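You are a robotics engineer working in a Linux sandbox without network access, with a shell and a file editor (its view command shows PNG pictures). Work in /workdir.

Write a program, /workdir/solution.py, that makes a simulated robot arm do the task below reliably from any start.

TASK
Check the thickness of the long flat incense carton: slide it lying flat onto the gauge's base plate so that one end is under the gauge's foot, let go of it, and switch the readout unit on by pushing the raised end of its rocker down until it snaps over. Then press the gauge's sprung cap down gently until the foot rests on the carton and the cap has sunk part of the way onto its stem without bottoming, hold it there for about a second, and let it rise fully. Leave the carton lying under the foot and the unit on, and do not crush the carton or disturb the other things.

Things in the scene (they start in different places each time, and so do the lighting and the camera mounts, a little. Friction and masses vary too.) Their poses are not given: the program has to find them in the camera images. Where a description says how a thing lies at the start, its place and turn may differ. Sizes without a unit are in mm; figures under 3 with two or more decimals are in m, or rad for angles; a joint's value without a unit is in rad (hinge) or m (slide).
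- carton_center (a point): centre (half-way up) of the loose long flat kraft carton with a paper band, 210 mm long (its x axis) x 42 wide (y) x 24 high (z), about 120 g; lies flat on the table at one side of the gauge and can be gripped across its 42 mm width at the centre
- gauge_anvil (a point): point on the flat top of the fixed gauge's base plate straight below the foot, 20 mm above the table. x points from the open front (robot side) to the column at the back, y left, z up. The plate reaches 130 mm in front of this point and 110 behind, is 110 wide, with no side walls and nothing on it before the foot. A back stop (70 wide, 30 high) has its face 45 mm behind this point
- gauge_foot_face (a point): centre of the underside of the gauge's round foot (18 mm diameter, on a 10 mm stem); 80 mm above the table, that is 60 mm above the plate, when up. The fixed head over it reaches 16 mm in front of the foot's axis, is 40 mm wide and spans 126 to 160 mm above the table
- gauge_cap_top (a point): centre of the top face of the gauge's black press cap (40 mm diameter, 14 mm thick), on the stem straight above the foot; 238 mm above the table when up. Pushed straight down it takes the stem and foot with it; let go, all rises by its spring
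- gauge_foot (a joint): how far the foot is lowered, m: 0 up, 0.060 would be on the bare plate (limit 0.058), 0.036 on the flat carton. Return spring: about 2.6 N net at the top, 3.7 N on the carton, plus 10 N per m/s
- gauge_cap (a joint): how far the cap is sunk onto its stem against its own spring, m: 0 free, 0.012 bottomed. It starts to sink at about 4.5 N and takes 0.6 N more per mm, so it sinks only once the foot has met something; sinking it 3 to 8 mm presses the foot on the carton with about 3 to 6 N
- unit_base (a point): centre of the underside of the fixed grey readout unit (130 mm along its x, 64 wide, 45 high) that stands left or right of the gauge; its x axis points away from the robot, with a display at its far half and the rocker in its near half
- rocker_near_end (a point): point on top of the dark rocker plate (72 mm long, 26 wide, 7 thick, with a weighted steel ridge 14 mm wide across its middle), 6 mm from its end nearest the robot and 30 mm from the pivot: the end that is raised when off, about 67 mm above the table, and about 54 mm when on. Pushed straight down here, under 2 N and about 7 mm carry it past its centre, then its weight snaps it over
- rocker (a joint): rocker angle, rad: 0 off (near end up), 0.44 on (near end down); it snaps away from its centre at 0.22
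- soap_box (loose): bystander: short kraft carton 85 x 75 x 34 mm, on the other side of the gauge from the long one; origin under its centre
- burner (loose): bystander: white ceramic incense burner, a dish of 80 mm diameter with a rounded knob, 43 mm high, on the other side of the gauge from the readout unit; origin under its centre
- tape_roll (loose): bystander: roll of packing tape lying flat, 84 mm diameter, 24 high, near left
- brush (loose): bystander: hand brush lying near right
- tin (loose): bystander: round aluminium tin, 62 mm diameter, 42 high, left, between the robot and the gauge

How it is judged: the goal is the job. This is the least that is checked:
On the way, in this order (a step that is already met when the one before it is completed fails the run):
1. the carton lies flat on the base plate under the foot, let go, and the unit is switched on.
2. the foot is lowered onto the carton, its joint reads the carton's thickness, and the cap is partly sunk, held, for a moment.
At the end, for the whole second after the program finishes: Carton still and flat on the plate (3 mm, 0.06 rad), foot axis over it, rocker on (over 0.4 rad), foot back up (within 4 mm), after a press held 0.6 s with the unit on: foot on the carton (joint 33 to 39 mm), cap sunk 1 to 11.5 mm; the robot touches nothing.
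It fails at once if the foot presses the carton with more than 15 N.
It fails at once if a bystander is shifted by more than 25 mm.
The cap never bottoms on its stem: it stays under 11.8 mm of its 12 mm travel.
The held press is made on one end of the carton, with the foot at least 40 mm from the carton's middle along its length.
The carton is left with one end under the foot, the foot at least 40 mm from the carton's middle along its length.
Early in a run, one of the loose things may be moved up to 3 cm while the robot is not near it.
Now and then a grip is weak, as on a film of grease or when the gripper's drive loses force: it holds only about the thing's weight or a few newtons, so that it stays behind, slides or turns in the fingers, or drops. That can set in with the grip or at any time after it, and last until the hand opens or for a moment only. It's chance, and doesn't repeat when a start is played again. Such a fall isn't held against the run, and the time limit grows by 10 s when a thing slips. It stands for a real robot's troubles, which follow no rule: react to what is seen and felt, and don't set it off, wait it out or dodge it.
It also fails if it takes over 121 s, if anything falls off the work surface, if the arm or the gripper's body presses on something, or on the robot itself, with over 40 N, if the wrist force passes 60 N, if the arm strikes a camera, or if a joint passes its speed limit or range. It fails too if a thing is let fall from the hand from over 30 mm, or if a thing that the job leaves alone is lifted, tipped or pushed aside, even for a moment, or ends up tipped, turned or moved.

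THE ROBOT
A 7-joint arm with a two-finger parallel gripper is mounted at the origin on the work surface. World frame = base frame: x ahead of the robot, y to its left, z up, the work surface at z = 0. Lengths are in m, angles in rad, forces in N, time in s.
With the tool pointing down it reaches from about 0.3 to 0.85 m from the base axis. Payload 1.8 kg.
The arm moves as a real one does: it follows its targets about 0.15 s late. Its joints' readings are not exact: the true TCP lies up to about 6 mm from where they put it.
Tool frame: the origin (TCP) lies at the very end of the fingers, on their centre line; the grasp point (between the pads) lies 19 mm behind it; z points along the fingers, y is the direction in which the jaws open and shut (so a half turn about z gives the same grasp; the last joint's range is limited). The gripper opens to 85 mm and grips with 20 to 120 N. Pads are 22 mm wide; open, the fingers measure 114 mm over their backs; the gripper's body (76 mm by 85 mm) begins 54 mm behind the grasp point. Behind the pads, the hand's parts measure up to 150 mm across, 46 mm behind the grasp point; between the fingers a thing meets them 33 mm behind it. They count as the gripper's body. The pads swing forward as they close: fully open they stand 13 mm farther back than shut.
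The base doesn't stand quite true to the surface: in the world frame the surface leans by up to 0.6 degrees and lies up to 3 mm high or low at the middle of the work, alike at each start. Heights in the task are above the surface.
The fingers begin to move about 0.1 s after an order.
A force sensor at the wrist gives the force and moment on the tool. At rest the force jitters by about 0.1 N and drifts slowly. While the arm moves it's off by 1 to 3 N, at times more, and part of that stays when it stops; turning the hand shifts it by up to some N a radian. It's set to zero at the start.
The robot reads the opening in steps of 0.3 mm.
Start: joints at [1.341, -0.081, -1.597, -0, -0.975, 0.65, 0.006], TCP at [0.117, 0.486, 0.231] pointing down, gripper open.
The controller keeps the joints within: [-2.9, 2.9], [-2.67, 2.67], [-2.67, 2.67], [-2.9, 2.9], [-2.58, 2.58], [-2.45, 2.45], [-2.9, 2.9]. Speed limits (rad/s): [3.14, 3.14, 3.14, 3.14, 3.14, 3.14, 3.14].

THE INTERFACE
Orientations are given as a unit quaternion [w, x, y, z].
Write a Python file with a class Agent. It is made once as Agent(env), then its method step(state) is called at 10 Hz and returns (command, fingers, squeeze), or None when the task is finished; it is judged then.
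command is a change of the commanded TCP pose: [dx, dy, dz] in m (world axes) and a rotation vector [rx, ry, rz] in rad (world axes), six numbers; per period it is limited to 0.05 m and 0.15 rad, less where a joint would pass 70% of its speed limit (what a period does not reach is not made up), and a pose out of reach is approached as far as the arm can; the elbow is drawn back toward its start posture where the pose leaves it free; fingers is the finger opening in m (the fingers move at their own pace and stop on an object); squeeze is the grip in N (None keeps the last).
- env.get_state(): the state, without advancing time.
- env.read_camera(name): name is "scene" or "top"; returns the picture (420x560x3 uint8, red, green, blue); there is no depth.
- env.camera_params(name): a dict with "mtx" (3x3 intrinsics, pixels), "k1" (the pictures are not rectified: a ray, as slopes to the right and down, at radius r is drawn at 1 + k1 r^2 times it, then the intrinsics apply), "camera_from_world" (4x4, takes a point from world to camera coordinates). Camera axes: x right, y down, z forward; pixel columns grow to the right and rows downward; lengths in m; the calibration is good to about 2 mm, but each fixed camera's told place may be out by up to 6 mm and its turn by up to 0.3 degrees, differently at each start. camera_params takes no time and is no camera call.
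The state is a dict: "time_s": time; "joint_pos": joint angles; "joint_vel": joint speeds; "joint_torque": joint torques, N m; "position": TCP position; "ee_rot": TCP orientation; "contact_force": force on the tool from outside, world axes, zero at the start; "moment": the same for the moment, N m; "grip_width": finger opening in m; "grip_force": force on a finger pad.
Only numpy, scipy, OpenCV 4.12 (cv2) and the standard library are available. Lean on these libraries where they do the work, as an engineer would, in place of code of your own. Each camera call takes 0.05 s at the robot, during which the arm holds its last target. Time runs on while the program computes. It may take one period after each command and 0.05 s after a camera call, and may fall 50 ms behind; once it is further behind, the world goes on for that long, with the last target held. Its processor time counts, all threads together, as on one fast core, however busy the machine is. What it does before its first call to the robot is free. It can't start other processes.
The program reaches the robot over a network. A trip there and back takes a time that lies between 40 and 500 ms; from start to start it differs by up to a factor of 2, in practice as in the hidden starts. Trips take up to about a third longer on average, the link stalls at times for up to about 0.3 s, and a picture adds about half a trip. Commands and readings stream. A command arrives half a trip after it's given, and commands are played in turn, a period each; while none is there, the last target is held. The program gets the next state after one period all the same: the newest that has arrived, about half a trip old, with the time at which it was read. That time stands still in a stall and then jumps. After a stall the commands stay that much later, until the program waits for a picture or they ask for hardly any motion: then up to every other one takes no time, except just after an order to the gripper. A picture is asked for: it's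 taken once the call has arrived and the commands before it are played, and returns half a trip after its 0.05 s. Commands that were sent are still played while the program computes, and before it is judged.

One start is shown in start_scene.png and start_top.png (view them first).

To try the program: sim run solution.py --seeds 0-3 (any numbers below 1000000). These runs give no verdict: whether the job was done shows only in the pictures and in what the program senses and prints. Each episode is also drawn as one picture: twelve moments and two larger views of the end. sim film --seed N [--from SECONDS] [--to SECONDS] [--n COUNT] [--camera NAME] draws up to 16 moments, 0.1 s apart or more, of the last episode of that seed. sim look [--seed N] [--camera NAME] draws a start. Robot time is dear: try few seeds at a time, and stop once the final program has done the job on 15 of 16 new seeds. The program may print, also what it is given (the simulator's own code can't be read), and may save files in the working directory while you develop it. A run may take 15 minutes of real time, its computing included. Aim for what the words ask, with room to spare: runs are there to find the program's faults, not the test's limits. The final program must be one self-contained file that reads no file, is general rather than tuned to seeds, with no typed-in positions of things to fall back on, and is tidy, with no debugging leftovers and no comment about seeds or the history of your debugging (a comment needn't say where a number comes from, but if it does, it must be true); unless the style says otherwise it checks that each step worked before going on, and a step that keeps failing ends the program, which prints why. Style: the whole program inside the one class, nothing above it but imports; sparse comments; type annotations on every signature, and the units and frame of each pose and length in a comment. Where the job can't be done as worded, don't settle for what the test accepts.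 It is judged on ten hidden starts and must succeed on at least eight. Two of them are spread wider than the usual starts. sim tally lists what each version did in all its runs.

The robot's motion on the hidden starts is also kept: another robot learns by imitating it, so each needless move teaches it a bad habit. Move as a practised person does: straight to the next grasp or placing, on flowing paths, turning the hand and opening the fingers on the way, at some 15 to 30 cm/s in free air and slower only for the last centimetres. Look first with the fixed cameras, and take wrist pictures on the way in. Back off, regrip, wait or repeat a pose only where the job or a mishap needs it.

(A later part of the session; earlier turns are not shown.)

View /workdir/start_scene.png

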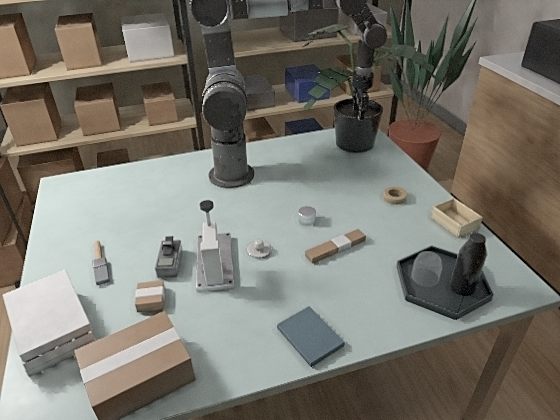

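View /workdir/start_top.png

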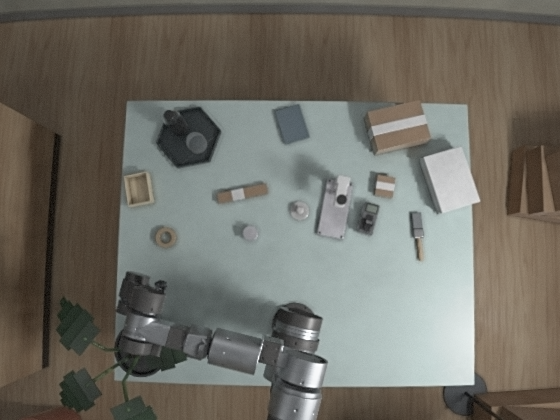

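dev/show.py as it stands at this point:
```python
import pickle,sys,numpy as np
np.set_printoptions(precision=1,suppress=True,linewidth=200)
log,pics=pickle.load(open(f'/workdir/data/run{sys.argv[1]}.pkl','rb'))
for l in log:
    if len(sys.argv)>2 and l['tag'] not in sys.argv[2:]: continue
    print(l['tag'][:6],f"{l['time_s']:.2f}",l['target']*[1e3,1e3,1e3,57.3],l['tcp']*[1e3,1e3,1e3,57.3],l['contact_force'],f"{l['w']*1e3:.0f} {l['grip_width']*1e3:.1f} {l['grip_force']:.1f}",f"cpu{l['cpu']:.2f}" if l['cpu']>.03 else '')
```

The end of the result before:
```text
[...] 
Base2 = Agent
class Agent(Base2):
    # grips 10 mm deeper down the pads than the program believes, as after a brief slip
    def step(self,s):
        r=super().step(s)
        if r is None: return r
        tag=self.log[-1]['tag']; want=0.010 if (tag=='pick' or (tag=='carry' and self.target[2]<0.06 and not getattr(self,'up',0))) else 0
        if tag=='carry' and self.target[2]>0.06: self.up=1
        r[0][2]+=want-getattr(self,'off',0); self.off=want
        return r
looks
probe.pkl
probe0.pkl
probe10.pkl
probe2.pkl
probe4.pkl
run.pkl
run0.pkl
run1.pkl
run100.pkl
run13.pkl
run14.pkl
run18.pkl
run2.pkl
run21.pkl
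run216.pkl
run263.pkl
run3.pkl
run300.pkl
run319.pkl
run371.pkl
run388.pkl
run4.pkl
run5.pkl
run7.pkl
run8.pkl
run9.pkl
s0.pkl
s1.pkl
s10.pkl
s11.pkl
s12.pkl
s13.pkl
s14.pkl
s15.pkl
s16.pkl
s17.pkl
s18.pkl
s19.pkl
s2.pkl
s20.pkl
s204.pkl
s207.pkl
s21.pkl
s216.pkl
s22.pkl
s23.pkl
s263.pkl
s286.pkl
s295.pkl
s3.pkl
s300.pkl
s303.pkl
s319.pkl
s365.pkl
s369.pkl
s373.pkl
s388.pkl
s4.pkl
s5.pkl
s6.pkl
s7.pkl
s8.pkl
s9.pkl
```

```bash
cd /workdir && python dev/show.py 300 carry slide_in | cut -c1-170; echo; python dev/show.py 388 carry slide_in | cut -c1-170
```

```bash
cd /workdir && python dev/show.py 319 carry slide_in | cut -c1-170; python - <<'E'
import pickle,numpy as np,glob
np.set_printoptions(precision=1,suppress=True,linewidth=250)
for f in sorted(glob.glob('data/run[0-9]*.pkl')):
    log,_=pickle.load(open(f,'rb'))
    g=[l['grip_force'] for l in log if l['tag']=='carry']
    print(f,np.array(g[:30]))
E
```

```text
carry 6.79 [ 435.9 -393.     4.3    0.9] [ 436.  -393.1    3.9    0.9] [-1.2 -0.  -0.2] 0 56.2 0.0 cpu0.13
carry 6.89 [ 435.9 -393.    10.1    0.9] [ 436.1 -393.3    3.8    0.9] [-1.7  0.6 18.9] 0 41.6 19.4 
carry 6.99 [ 435.9 -393.    23.4    0.9] [ 436.4 -393.5    3.9    0.9] [-1.   0.2  0.6] 0 41.6 21.3 
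carry 7.10 [ 435.7 -392.6   44.3    0.8] [ 436.4 -393.5    3.9    0.9] [-1.   0.2  2.3] 0 41.6 21.4 
carry 7.20 [ 434.6 -388.7   66.6    0.8] [ 436.4 -393.5    3.9    0.9] [-1.1  0.3  2.5] 0 41.6 21.4 
carry 7.28 [ 431.7 -378.5   83.9    0.5] [ 436.4 -393.5    3.9    0.9] [-1.   0.3  2.3] 0 41.6 21.4 
carry 7.40 [ 426.4 -359.7   92.3    0.1] [ 431.7 -389.4    6.8    0.8] [-1.7  1.1 -3. ] 0 41.6 21.0 
carry 7.50 [ 419.7 -335.2   95.    -0.5] [ 430.7 -388.3   21.3    0.8] [-1.6  1.3 -3.3] 0 41.6 21.0 
carry 7.60 [ 412.7 -308.1   95.    -1.2] [ 434.4 -390.8   46.1    0.8] [-0.6 -0.5 -1.2] 0 41.6 21.0 
carry 7.69 [ 406.  -281.    95.    -1.8] [ 435.3 -388.1   67.4    0.6] [-0.1 -0.8 -1. ] 0 41.3 21.2 
carry 7.80 [ 399.6 -253.7   95.    -2.5] [ 434.8 -378.3   88.1    0.3] [-0.8 -1.2  0.4] 0 41.6 10.8 
carry 7.90 [ 393.6 -226.3   95.    -3.1] [ 429.5 -358.6   97.6   -0.2] [-0.7 -1.  -1. ] 0 41.3 26.5 
carry 8.00 [ 388.  -198.9   95.    -3.8] [ 422.2 -333.4  100.    -0.7] [-1.5 -0.6 -1.5] 0 41.3 26.5 
carry 8.08 [ 382.8 -171.4   95.    -4.4] [ 416.7 -311.1  100.9   -1.2] [-1.9  0.6 -1. ] 0 41.3 26.5 
carry 8.20 [ 377.9 -143.8   95.    -5.1] [ 409.1 -279.1  101.2   -2. ] [-1.1  0.  -1.6] 0 41.3 26.5 
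carry 8.30 [ 373.4 -116.2   95.    -5.7] [ 403.1 -251.6  101.4   -2.6] [-1.4  0.1 -1. ] 0 41.3 26.5 
carry 8.40 [369.3 -88.5  95.   -6.4] [ 397.4 -224.   101.6   -3.3] [-0.4  0.8 -1.8] 0 41.3 26.5 
carry 8.50 [365.6 -60.8  95.   -7. ] [ 392.1 -196.3  101.6   -4. ] [-1.2 -0.1 -1.4] 0 41.3 26.5 
carry 8.60 [362.8 -34.9  94.   -7.6] [ 387.1 -168.4  101.7   -4.6] [-1.5 -0.  -1.8] 0 41.3 26.5 
carry 8.70 [362.  -14.1  90.5  -8.1] [ 382.5 -140.5  101.7   -5.3] [-0.7  0.3 -1.2] 0 41.3 26.5 
carry 8.80 [364.   -1.5  82.7  -8.4] [ 378.2 -112.4  101.7   -5.9] [-0.6  0.6 -1.6] 0 41.3 26.5 
carry 8.90 [368.4   3.3  71.4  -8.6] [374.2 -84.2 101.7  -6.6] [-0.8  0.4 -2.2] 0 41.3 26.5 
carry 9.00 [373.4   3.8  59.3  -8.6] [370.8 -56.7 101.4  -7.2] [-1.7  0.5 -1.1] 0 41.3 26.5 
carry 9.10 [377.3   3.2  49.5  -8.6] [368.6 -31.9  99.9  -7.7] [-1.4  0.8 -1. ] 0 41.3 26.5 
carry 9.20 [379.1   2.9  43.3  -8.6] [367.5 -12.6  95.8  -8.1] [-0.7  0.5 -1.1] 0 41.3 26.5 
carry 9.29 [379.6   2.9  39.3  -8.6] [368.4  -1.4  90.   -8.3] [-1.4  0.7 -1. ] 0 41.3 26.5 
carry 9.40 [379.6   2.9  36.3  -8.6] [374.    4.   77.1  -8.5] [-0.6  1.1 -1. ] 0 41.3 26.5 
carry 9.50 [379.6   2.9  33.3  -8.6] [375.    4.1  62.1  -8.6] [-1.3  0.9 -2.2] 0 41.3 26.5 
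carry 9.60 [379.6   2.9  30.3  -8.6] [376.7   3.7  50.8  -8.6] [-1.3  0.6 -2.6] 0 41.3 26.5 
carry 9.70 [379.6   2.9  27.6  -8.6] [378.4   3.5  44.1  -8.6] [-0.6  0.4 -2. ] 0 41.3 26.5 
carry 9.80 [379.6   2.9  25.5  -8.6] [379.3   3.5  40.   -8.6] [-0.8  0.5 -1.9] 0 41.3 26.5 
carry 9.90 [379.6   2.9  24.4  -8.6] [379.7   3.4  36.8  -8.6] [-1.3  0.2 -1.3] 0 41.3 26.5 
carry 10.00 [379.6   2.9  24.   -8.6] [379.7   3.4  33.6  -8.6] [-1.2 -0.2 -1.3] 0 41.3 26.5 
carry 10.10 [379.6   2.9  24.   -8.6] [379.6   3.4  30.5  -8.6] [-1.2  0.4 -1.5] 0 41.3 26.5 
carry 10.20 [380.3   2.8  24.2  -8.6] [379.4   3.4  27.9  -8.6] [-1.6  0.3 -0.4] 0 41.3 26.6 
carry 10.29 [382.2   2.5  24.5  -8.6] [379.9   3.3  27.1  -8.6] [-3.1  0.4  8.3] 0 41.3 27.5 
carry 10.40 [386.1   1.9  25.1  -8.6] [379.9   3.3  27.1  -8.6] [-4.9  0.5 16.3] 0 41.3 28.2 
carry 10.49 [391.3   1.1  25.6  -8.6] [379.9   3.3  27.1  -8.6] [-5.6  0.6 18. ] 0 41.3 28.4 
carry 10.60 [397.2   0.2  25.9  -8.6] [379.9   3.3  27.1  -8.6] [-6.4  0.8 21.2] 0 41.3 28.7 
carry 10.70 [403.1  -0.7  26.3  -8.6] [379.9   3.3  27.   -8.6] [-8.1  1.1 32.5] 0 41.3 29.9 
carry 10.80 [409.   -1.6  26.8  -8.6] [379.8   3.3  27.   -8.6] [-10.7   2.3  36.5] 0 41.3 30.3 
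carry 10.89 [414.9  -2.5  27.2  -8.6] [380.5   3.1  26.7  -8.5] [-11.3   2.6  35.1] 0 41.3 30.6 
carry 10.98 [420.   -3.2  27.6  -8.6] [384.9   2.2  26.7  -8.5] [-11.2   2.1  31.9] 0 41.3 30.1 
carry 11.09 [423.7  -3.8  27.9  -8.6] [391.5   1.3  26.7  -8.5] [-10.5   1.9  29.4] 0 41.3 29.9 
carry 11.20 [425.5  -4.1  28.3  -8.6] [398.    0.3  26.7  -8.5] [-9.8  1.5 26.8] 0 41.3 29.7 
carry 11.30 [426.1  -4.2  28.6  -8.6] [404.1  -0.5  26.7  -8.5] [-9.1  1.6 23.9] 0 41.3 29.4 
slide_ 11.40 [426.1  -4.2  28.6  -8.6] [410.   -1.4  26.7  -8.5] [-8.2  1.4 21.5] 62 41.3 29.1 
slide_ 11.50 [426.1  -4.2  28.6  -8.6] [415.   -2.1  26.8  -8.5] [-7.6  1.5 19. ] 62 41.3 28.9 
slide_ 11.60 [426.1  -4.2  28.6  -8.6] [418.5  -2.7  26.8  -8.5] [-6.8  1.3 17.3] 62 41.3 28.7 

carry 6.62 [ 493.1 -220.8    4.3   58.3] [ 493.2 -221.2    4.1   58.2] [ 0.   0.4 -0. ] 0 61.4 0.0 cpu0.09
carry 6.72 [ 493.1 -220.8   10.1   58.3] [ 492.9 -221.1    3.9   58.2] [-0.9  1.5  0.9] 0 47.7 0.2 
carry 6.83 [ 493.1 -220.8   23.4   58.3] [ 494.1 -221.6    4.    58.2] [ 1.7  0.  -1. ] 0 41.6 20.7 
carry 6.92 [ 493.  -220.3   44.3   58.2] [ 493.9 -221.5    4.    58.2] [0.2 0.3 1.8] 0 41.6 21.0 
carry 7.03 [ 492.1 -216.4   66.6   57.6] [ 493.9 -221.6    4.    58.2] [0.  0.3 3. ] 0 41.6 21.1 
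carry 7.10 [ 489.7 -206.    83.9   55.9] [ 493.9 -221.5    4.    58.2] [-0.1  0.3  2.7] 0 41.6 21.1 
carry 7.22 [ 485.2 -187.    92.3   53. ] [ 492.3 -220.8    4.3   58.2] [ 1.4  0.1 -2.7] 0 41.6 20.7 
carry 7.32 [ 479.4 -162.3   95.    49.1] [ 486.2 -217.9   10.6   58.2] [-0.6  1.  -3.7] 0 41.6 20.7 
carry 7.42 [ 473.  -135.1   95.    44.8] [ 488.2 -218.4   29.4   58.1] [-0.6  0.2 -3.1] 0 41.6 20.7 
carry 7.51 [ 466.6 -107.8   95.    40.5] [ 492.4 -218.3   52.4   57.7] [ 0.2  0.1 -0.4] 0 41.6 20.7 
carry 7.61 [460.2 -80.6  95.   36.2] [ 492.4 -212.1   73.4   56.5] [ 0.3 -0.3 -0.8] 0 41.6 20.7 
carry 7.72 [453.9 -53.3  95.   31.9] [ 492.4 -198.    91.1   54. ] [ 1.1  0.1 -0.8] 0 41.3 21.6 
carry 7.83 [447.5 -26.   95.   27.6] [ 486.9 -174.2   99.    50.4] [ 0.1  0.4 -0.3] 0 41.6 13.2 
carry 7.92 [441.1   1.2  95.   23.3] [ 479.6 -147.7   99.9   46.5] [ 0.4  0.9 -1. ] 0 41.0 25.5 
carry 8.02 [434.7  28.5  95.   19.1] [ 473.9 -122.8  100.3   42.7] [ 0.4  1.3 -1.2] 0 41.0 25.5 
carry 8.12 [428.3  55.7  95.   14.8] [467.1 -92.9 100.5  38.1] [ 0.5  1.4 -2.3] 0 41.0 25.5 
carry 8.21 [422.6  81.5  94.2  10.7] [461.8 -69.9 100.6  34.5] [ 0.7  1.6 -2.3] 0 41.0 25.6 
carry 8.32 [419.  102.9  91.    7.4] [455.  -40.  100.6  29.9] [ 0.   1.  -1.7] 0 41.0 25.6 
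carry 8.42 [419.1 116.9  83.7   5.2] [448.6 -12.5 100.7  25.6] [ 0.1  2.  -1.7] 0 41.0 25.6 
carry 8.53 [422.6 123.3  72.6   4.3] [441.6  17.4 100.7  21. ] [-0.   1.4 -2.2] 0 41.0 25.6 
carry 8.62 [427.5 125.2  60.5   4. ] [435.2  44.9 100.7  16.7] [ 0.4  1.6 -1.4] 0 41.0 25.6 
carry 8.72 [431.6 125.5  50.2   4. ] [429.3  71.4 100.2  12.7] [ 0.9  2.6 -2. ] 0 41.0 25.6 
carry 8.82 [433.5 125.7  43.7   4. ] [424.4  92.7  98.8   9.5] [ 0.2  2.9 -1.7] 0 41.0 25.6 
carry 8.90 [434.2 125.7  39.6   4. ] [422.  107.7  96.5   7.2] [ 0.3  3.  -0.9] 0 41.0 25.6 
carry 9.03 [434.2 125.7  36.6   4. ] [423.2 121.5  85.1   5.2] [ 0.1  2.5 -1.9] 0 41.0 25.6 
carry 9.12 [434.2 125.7  33.6   4. ] [426.6 125.8  73.7   4.5] [ 0.5  1.8 -2.3] 0 41.0 25.6 
carry 9.22 [434.2 125.7  30.6   4. ] [430.2 126.6  59.    4.1] [ 0.8  1.7 -2.3] 0 41.0 25.6 
carry 9.32 [434.2 125.7  27.9   4. ] [432.4 127.   49.5   4.1] [ 1.3  2.  -1.6] 0 41.0 25.6 
carry 9.43 [434.2 125.7  25.7   4. ] [433.6 127.1  43.4   4.1] [ 0.9  2.2 -1.9] 0 41.0 25.6 
carry 9.53 [434.2 125.7  24.5   4. ] [433.9 127.   39.3   4.1] [ 1.3  1.6 -1.2] 0 41.0 25.6 
carry 9.60 [434.2 125.7  24.1   4. ] [434.1 127.   36.9   4.1] [ 1.1  2.4 -1.6] 0 41.0 25.6 
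carry 9.72 [434.2 125.7  24.    4. ] [434.  127.   33.1   4.1] [ 1.   2.3 -1.9] 0 41.0 25.6 
carry 9.82 [434.8 125.8  24.2   4. ] [434.2 126.6  30.9   4.1] [-0.5  1.9  4.6] 0 41.0 26.1 
carry 9.92 [436.8 125.9  24.8   4. ] [434.4 126.6  30.8   4.1] [-3.8  2.  23. ] 0 41.0 27.9 
carry 10.00 [440.7 126.2  25.8   4. ] [434.4 126.6  30.7   4.1] [-5.9  2.  30.9] 0 41.0 28.6 
carry 10.12 [445.9 126.5  26.6   4. ] [434.4 126.6  30.7   4.1] [-7.3  1.4 36.6] 0 41.0 29.1 
carry 10.22 [451.9 127.   27.3   4. ] [434.4 126.6  30.7   4.1] [-7.8  1.3 38.5] 0 41.0 29.3 
carry 10.32 [457.9 127.4  27.8   4. ] [434.4 126.6  30.6   4.1] [-8.4  1.3 42.4] 0 41.0 29.7 
carry 10.43 [463.9 127.8  28.4   4. ] [434.4 126.6  30.6   4. ] [-11.1   2.4  50.5] 0 41.0 30.4 
carry 10.53 [469.8 128.2  29.    4. ] [434.3 126.5  30.6   4. ] [-14.4   4.6  49.6] 0 41.0 30.3 
carry 10.62 [474.9 128.6  29.5   4. ] [437.8 126.2  29.7   4. ] [-11.1   1.7  38.9] 0 41.0 30.5 
carry 10.72 [478.7 128.8  30.    4. ] [443.3 126.3  29.7   4. ] [-10.9   1.4  36.7] 0 41.0 30.3 
carry 10.82 [480.5 129.   30.5   4. ] [449.4 126.6  29.8   4. ] [-9.7  1.7 33.6] 0 41.0 30.0 
carry 10.93 [481.1 129.   31.    4. ] [455.5 127.1  29.8   4. ] [-8.9  1.4 30.5] 0 41.0 29.7 
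slide_ 11.03 [481.1 129.   31.    4. ] [461.7 127.5  29.8   4. ] [-7.5  1.5 27.2] 62 41.0 29.4 
slide_ 11.12 [481.1 129.   31.    4. ] [466.9 127.9  29.8   3.9] [-6.9  1.7 24.9] 62 41.0 29.2 
slide_ 11.22 [481.1 129.   31.    4. ] [471.8 128.2  29.9   3.9] [-6.   1.7 21.7] 62 41.0 28.9
```

```text
carry 4.71 [322.3 439.9   4.3  -6.4] [322.3 440.3   3.9  -6.4] [-0.7  0.1 -0.1] 0 59.6 0.0 cpu0.09
carry 4.82 [322.3 439.9  10.1  -6.4] [322.4 440.5   3.8  -6.4] [-1.1  0.2  0.3] 0 43.8 0.3 
carry 4.92 [322.3 439.9  23.4  -6.4] [322.6 440.7   4.   -6.4] [-0.7  0.2 -0.4] 0 41.6 20.4 
carry 5.03 [322.3 439.5  44.3  -6.4] [322.7 440.7   4.   -6.4] [-0.5  0.2  1.7] 0 41.6 20.6 
carry 5.12 [322.2 435.5  66.6  -6.4] [322.6 440.7   4.   -6.4] [-0.5  0.1  1.8] 0 41.6 20.6 
carry 5.22 [321.8 424.8  83.9  -6.4] [322.7 440.7   4.   -6.4] [-0.6  0.1  1.7] 0 41.6 20.6 
carry 5.33 [321.1 405.3  92.3  -6.5] [320.2 437.2   6.2  -6.4] [-0.8 -0.1 -2.3] 0 41.6 20.3 
carry 5.42 [320.3 379.9  95.   -6.6] [318.1 434.2  17.   -6.4] [-1.6 -0.4 -3.2] 0 41.6 20.3 
carry 5.52 [319.3 352.   95.   -6.6] [320.5 437.1  39.6  -6.4] [-1.   0.6 -0.8] 0 41.6 20.3 
carry 5.62 [318.4 324.   95.   -6.7] [321.1 436.8  65.2  -6.2] [-1.2  1.5 -0.4] 0 41.6 20.4 
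carry 5.72 [317.4 296.   95.   -6.8] [322.1 428.3  84.4  -6.1] [-0.5  0.6 -0.4] 0 41.6 20.4 
carry 5.82 [316.4 268.   95.   -6.9] [322.7 413.2  95.9  -6.2] [-0.3  1.3  0.2] 0 41.6 20.4 
carry 5.92 [315.5 240.   95.   -7. ] [320.8 387.2  99.1  -6.2] [-1.3  0.5 -0.9] 0 41.6 20.3 
carry 6.02 [314.5 212.   95.   -7. ] [320.1 360.  100.3  -6.3] [-1.   0.6 -0.9] 0 41.6 20.3 
carry 6.12 [313.6 184.1  95.   -7.1] [319.3 332.  100.6  -6.4] [-0.5  0.6 -0.7] 0 41.6 20.3 
carry 6.22 [312.6 156.1  95.   -7.2] [318.7 301.6 100.8  -6.5] [-0.3  0.3 -0.9] 0 41.6 20.3 
carry 6.32 [311.7 128.1  95.   -7.3] [318.1 275.9 101.   -6.6] [-0.9  1.  -2.4] 0 41.6 20.3 
carry 6.42 [310.7 100.1  95.   -7.4] [317.6 247.8 101.1  -6.7] [-0.1  0.1 -1.2] 0 41.6 20.3 
carry 6.53 [309.8  72.1  95.   -7.5] [317.  217.3 101.1  -6.7] [-0.9  0.8 -1.3] 0 41.6 20.3 
carry 6.62 [308.8  44.1  95.   -7.5] [316.4 191.5 101.1  -6.8] [-0.2 -0.1 -1.7] 0 41.6 20.3 
carry 6.72 [308.3  17.8  94.1  -7.6] [315.9 163.3 101.1  -6.9] [-0.5  0.9 -1.5] 0 41.6 20.3 
carry 6.82 [309.   -4.   90.8  -7.7] [315.3 135.1 101.1  -7. ] [-0.9 -0.7 -2. ] 0 41.6 20.3 
carry 6.92 [311.9 -18.1  83.3  -7.7] [314.7 104.4 101.1  -7. ] [-0.4 -0.6 -1.5] 0 41.6 20.3 
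carry 7.03 [316.7 -24.8  72.1  -7.7] [314.1  76.1 101.1  -7.1] [ 0.1 -0.2 -1. ] 0 41.6 20.3 
carry 7.12 [321.8 -26.9  60.   -7.7] [313.5  48.1 100.9  -7.2] [-1.4  0.8 -0.8] 0 41.6 20.3 
carry 7.22 [325.7 -27.4  49.9  -7.7] [313.5  24.1  99.9  -7.3] [-1.3 -1.  -0.6] 0 41.6 20.3 
carry 7.33 [327.7 -27.7  43.5  -7.7] [313.2   0.5  96.6  -7.5] [-0.9 -0.1 -0.5] 0 41.6 20.3 
carry 7.42 [328.2 -27.8  39.5  -7.7] [315.9 -14.1  90.4  -7.6] [-0.9 -0.6 -0.6] 0 41.6 20.3 
carry 7.53 [328.2 -27.8  36.5  -7.7] [320.7 -22.1  79.7  -7.6] [-0.3 -0.2 -0.6] 0 41.6 20.3 
carry 7.62 [328.2 -27.8  33.5  -7.7] [323.5 -25.5  66.6  -7.6] [-0.9 -0.2 -1.2] 0 41.6 20.3 
carry 7.72 [328.2 -27.8  30.5  -7.7] [327.1 -26.8  56.8  -7.6] [ 0.1 -0.1 -0.8] 0 41.6 20.3 
carry 7.81 [328.2 -27.8  27.7  -7.7] [328.  -27.5  48.6  -7.6] [-0.9  0.1 -1.4] 0 41.6 20.3 
carry 7.92 [328.2 -27.8  25.6  -7.7] [328.2 -27.9  41.8  -7.6] [-0.5  0.2 -1.3] 0 41.6 20.3 
carry 8.03 [328.2 -27.8  24.5  -7.7] [328.5 -27.8  38.   -7.7] [-0.7  0.3 -1.2] 0 41.6 20.3 
carry 8.12 [328.2 -27.8  24.1  -7.7] [328.5 -27.8  34.9  -7.7] [-0.7 -0.  -1.1] 0 41.6 20.3 
carry 8.21 [328.2 -27.8  24.   -7.7] [328.3 -27.8  31.9  -7.7] [-0.6  0.2 -0.9] 0 41.6 20.3 
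carry 8.32 [328.9 -27.9  24.2  -7.7] [328.1 -27.8  28.7  -7.7] [-0.9  0.4 -1. ] 0 41.6 20.3 
carry 8.43 [330.8 -28.1  24.5  -7.7] [328.  -27.7  26.3  -7.7] [-0.5 -0.  -0.9] 0 41.6 20.3 
carry 8.52 [334.7 -28.7  24.9  -7.7] [328.  -27.7  25.2  -7.7] [-0.9  0.  -0.8] 0 41.6 20.3 
carry 8.62 [339.9 -29.4  25.2  -7.7] [328.2 -27.7  24.7  -7.7] [-0.7  0.2 -0.8] 0 41.6 20.4 
carry 8.72 [345.8 -30.2  25.2  -7.7] [328.3 -27.7  24.4  -7.7] [-0.7  0.2 -0.6] 0 41.6 20.4 
carry 8.82 [351.8 -31.   25.   -7.7] [328.2 -27.7  23.8  -7.7] [-0.8  0.1 -0. ] 0 41.6 20.3 
carry 8.93 [357.7 -31.8  24.9  -7.7] [328.3 -27.8  22.3  -7.7] [-2.7  0.7  2.6] 0 41.6 20.4 
carry 9.02 [363.6 -32.6  24.8  -7.7] [332.4 -28.5  23.   -7.7] [-1.2 -0.2  1.2] 0 41.6 20.0 
carry 9.12 [368.7 -33.3  24.6  -7.7] [338.9 -29.2  23.9  -7.7] [-1.  -0.  -0.9] 0 41.6 20.3 
carry 9.22 [372.4 -33.8  24.6  -7.7] [344.8 -30.1  24.4  -7.7] [-1.2  0.  -1. ] 0 41.6 20.3 
carry 9.32 [374.2 -34.   24.5  -7.7] [350.5 -30.8  24.6  -7.7] [-1.1  0.6 -1.4] 0 41.6 20.3 
carry 9.43 [374.8 -34.1  24.5  -7.7] [357.1 -31.7  24.7  -7.7] [-1.5  0.  -0.8] 0 41.6 20.3 
slide_ 9.52 [374.8 -34.1  24.5  -7.7] [362.4 -32.4  24.7  -7.7] [-0.6 -0.1 -0.8] 62 41.6 20.3 
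slide_ 9.62 [374.8 -34.1  24.5  -7.7] [367.6 -33.1  24.7  -7.7] [-0.6  0.4 -1.3] 62 41.6 20.3 
slide_ 9.71 [374.8 -34.1  24.5  -7.7] [371.  -33.6  24.7  -7.7] [-0.3  0.1 -1.1] 62 41.6 20.3 
data/run0.pkl []
data/run1.pkl []
data/run100.pkl [ 0.  21.1 21.1 21.4 21.4 21.1 21.  21.  21.  21.  21.  21.1 21.1 21.1 21.  21.  21.  21.  21.  21.  21.1 21.1 21.1 21.1 21.1 21.1 21.1 21.1 21.1 21.1]
data/run13.pkl [ 0.3 21.1 21.1 21.5 21.5 21.5 21.1 21.1 21.1 21.1 21.1 21.1 21.1 21.1 21.1 21.1 21.1 21.1 21.1 21.1 21.1 21.1 21.1 21.1  0.   0.   0.   0.   0.  19.9]
data/run14.pkl []
data/run18.pkl []
data/run2.pkl [ 0.  20.4 20.6 20.8 20.8 20.4 20.5 20.5 20.5 20.5 20.5 20.5 20.5 20.5 20.5 20.5 20.5 20.5 20.5 20.5 20.5 20.5 20.5 20.5 20.5 20.5 20.5 20.5 22.3 24.1]
data/run21.pkl [ 0.   0.  21.4 21.7 21.7 21.7 21.4 21.4 21.4 21.4 21.4 21.4 21.4  0.   0.   0.   0.   0.   0.  20.9 21.1 21.1 21.2 20.9 20.9 20.9 20.9 20.9 20.9 20.9]
data/run216.pkl [ 0.   0.  21.  21.1 21.  10.2  9.5  7.5  0.   0.   0.  21.2 21.3 21.4 21.4 21.2 21.1 21.1 21.1 21.1 21.1 21.1 21.1 21.1 21.1 21.1 21.1 21.1 21.1 21.1]
data/run263.pkl [ 0.7 21.  21.1 21.5 13.9 12.5  7.9  0.1 21.2 21.4 21.4 21.4 21.1 21.1 21.1 21.1 21.1 21.1 21.1 21.1 21.1 21.1 21.1 21.1 21.1 21.1 21.1 21.1 21.1 21.1]
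data/run3.pkl []
data/run300.pkl [ 0.  19.4 21.3 21.4 21.4 21.4 21.  21.  21.  21.2 10.8 26.5 26.5 26.5 26.5 26.5 26.5 26.5 26.5 26.5 26.5 26.5 26.5 26.5 26.5 26.5 26.5 26.5 26.5 26.5]
data/run319.pkl [ 0.   0.3 20.4 20.6 20.6 20.6 20.3 20.3 20.3 20.4 20.4 20.4 20.3 20.3 20.3 20.3 20.3 20.3 20.3 20.3 20.3 20.3 20.3 20.3 20.3 20.3 20.3 20.3 20.3 20.3]
data/run371.pkl [ 0.  21.4 21.8 22.  22.  21.5 21.4 21.4 21.5 21.5 21.5 21.5 21.5 21.5 21.5 21.5 21.5 21.5 21.5 21.5 21.5 21.5 21.5 21.5 21.5 21.5 21.5 21.5 21.5 21.5]
data/run388.pkl [ 0.   0.2 20.7 21.  21.1 21.1 20.7 20.7 20.7 20.7 20.7 21.6 13.2 25.5 25.5 25.5 25.6 25.6 25.6 25.6 25.6 25.6 25.6 25.6 25.6 25.6 25.6 25.6 25.6 25.6]
data/run4.pkl [ 0.  21.4 21.5 21.8 21.8 21.4 21.3 21.3 21.3 21.4 21.4 21.4 21.4 21.4 21.4 21.4 21.4 21.4 21.3 21.3 21.3 21.3 21.4 21.4 21.3 21.3 21.3 21.3 21.3 21.3]
data/run5.pkl [ 0.   0.  21.2 21.7 21.6  0.   0.   0.   0.   0.   0.   0.  21.3 21.4 21.5 21.5 21.2 21.2 21.2 21.2 21.2 21.2 21.2 21.2 21.2 21.2 21.2 21.2 21.2 21.2]
data/run7.pkl [ 0.  21.3 22.  21.7 21.7 21.4 21.3 21.3 21.3 21.3 21.3 21.3 21.3 21.3 21.3 21.3 21.3  0.   0.   0.   0.   0.  21.3 21.4 21.5 21.5 21.2 21.2 21.2 21.2]
data/run8.pkl [ 0.   0.  21.  21.2 22.  11.8 11.6 11.6 11.6 11.6 11.6 11.6 11.6 11.6 11.6 11.6 11.6 11.6 11.6 11.6 11.6 11.6 11.6 11.6 11.6  0.1  0.   0.   0.   0.1]
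data/run9.pkl [ 0.   0.  21.2 21.2 21.6 21.6 21.2 21.2 21.2 21.2 21.2 21.2 21.2 21.2 21.2 21.2 21.2 21.2 21.2 21.2 21.2  0.   0.   0.   0.   0.   0.  19.9 19.9 19.9]
```

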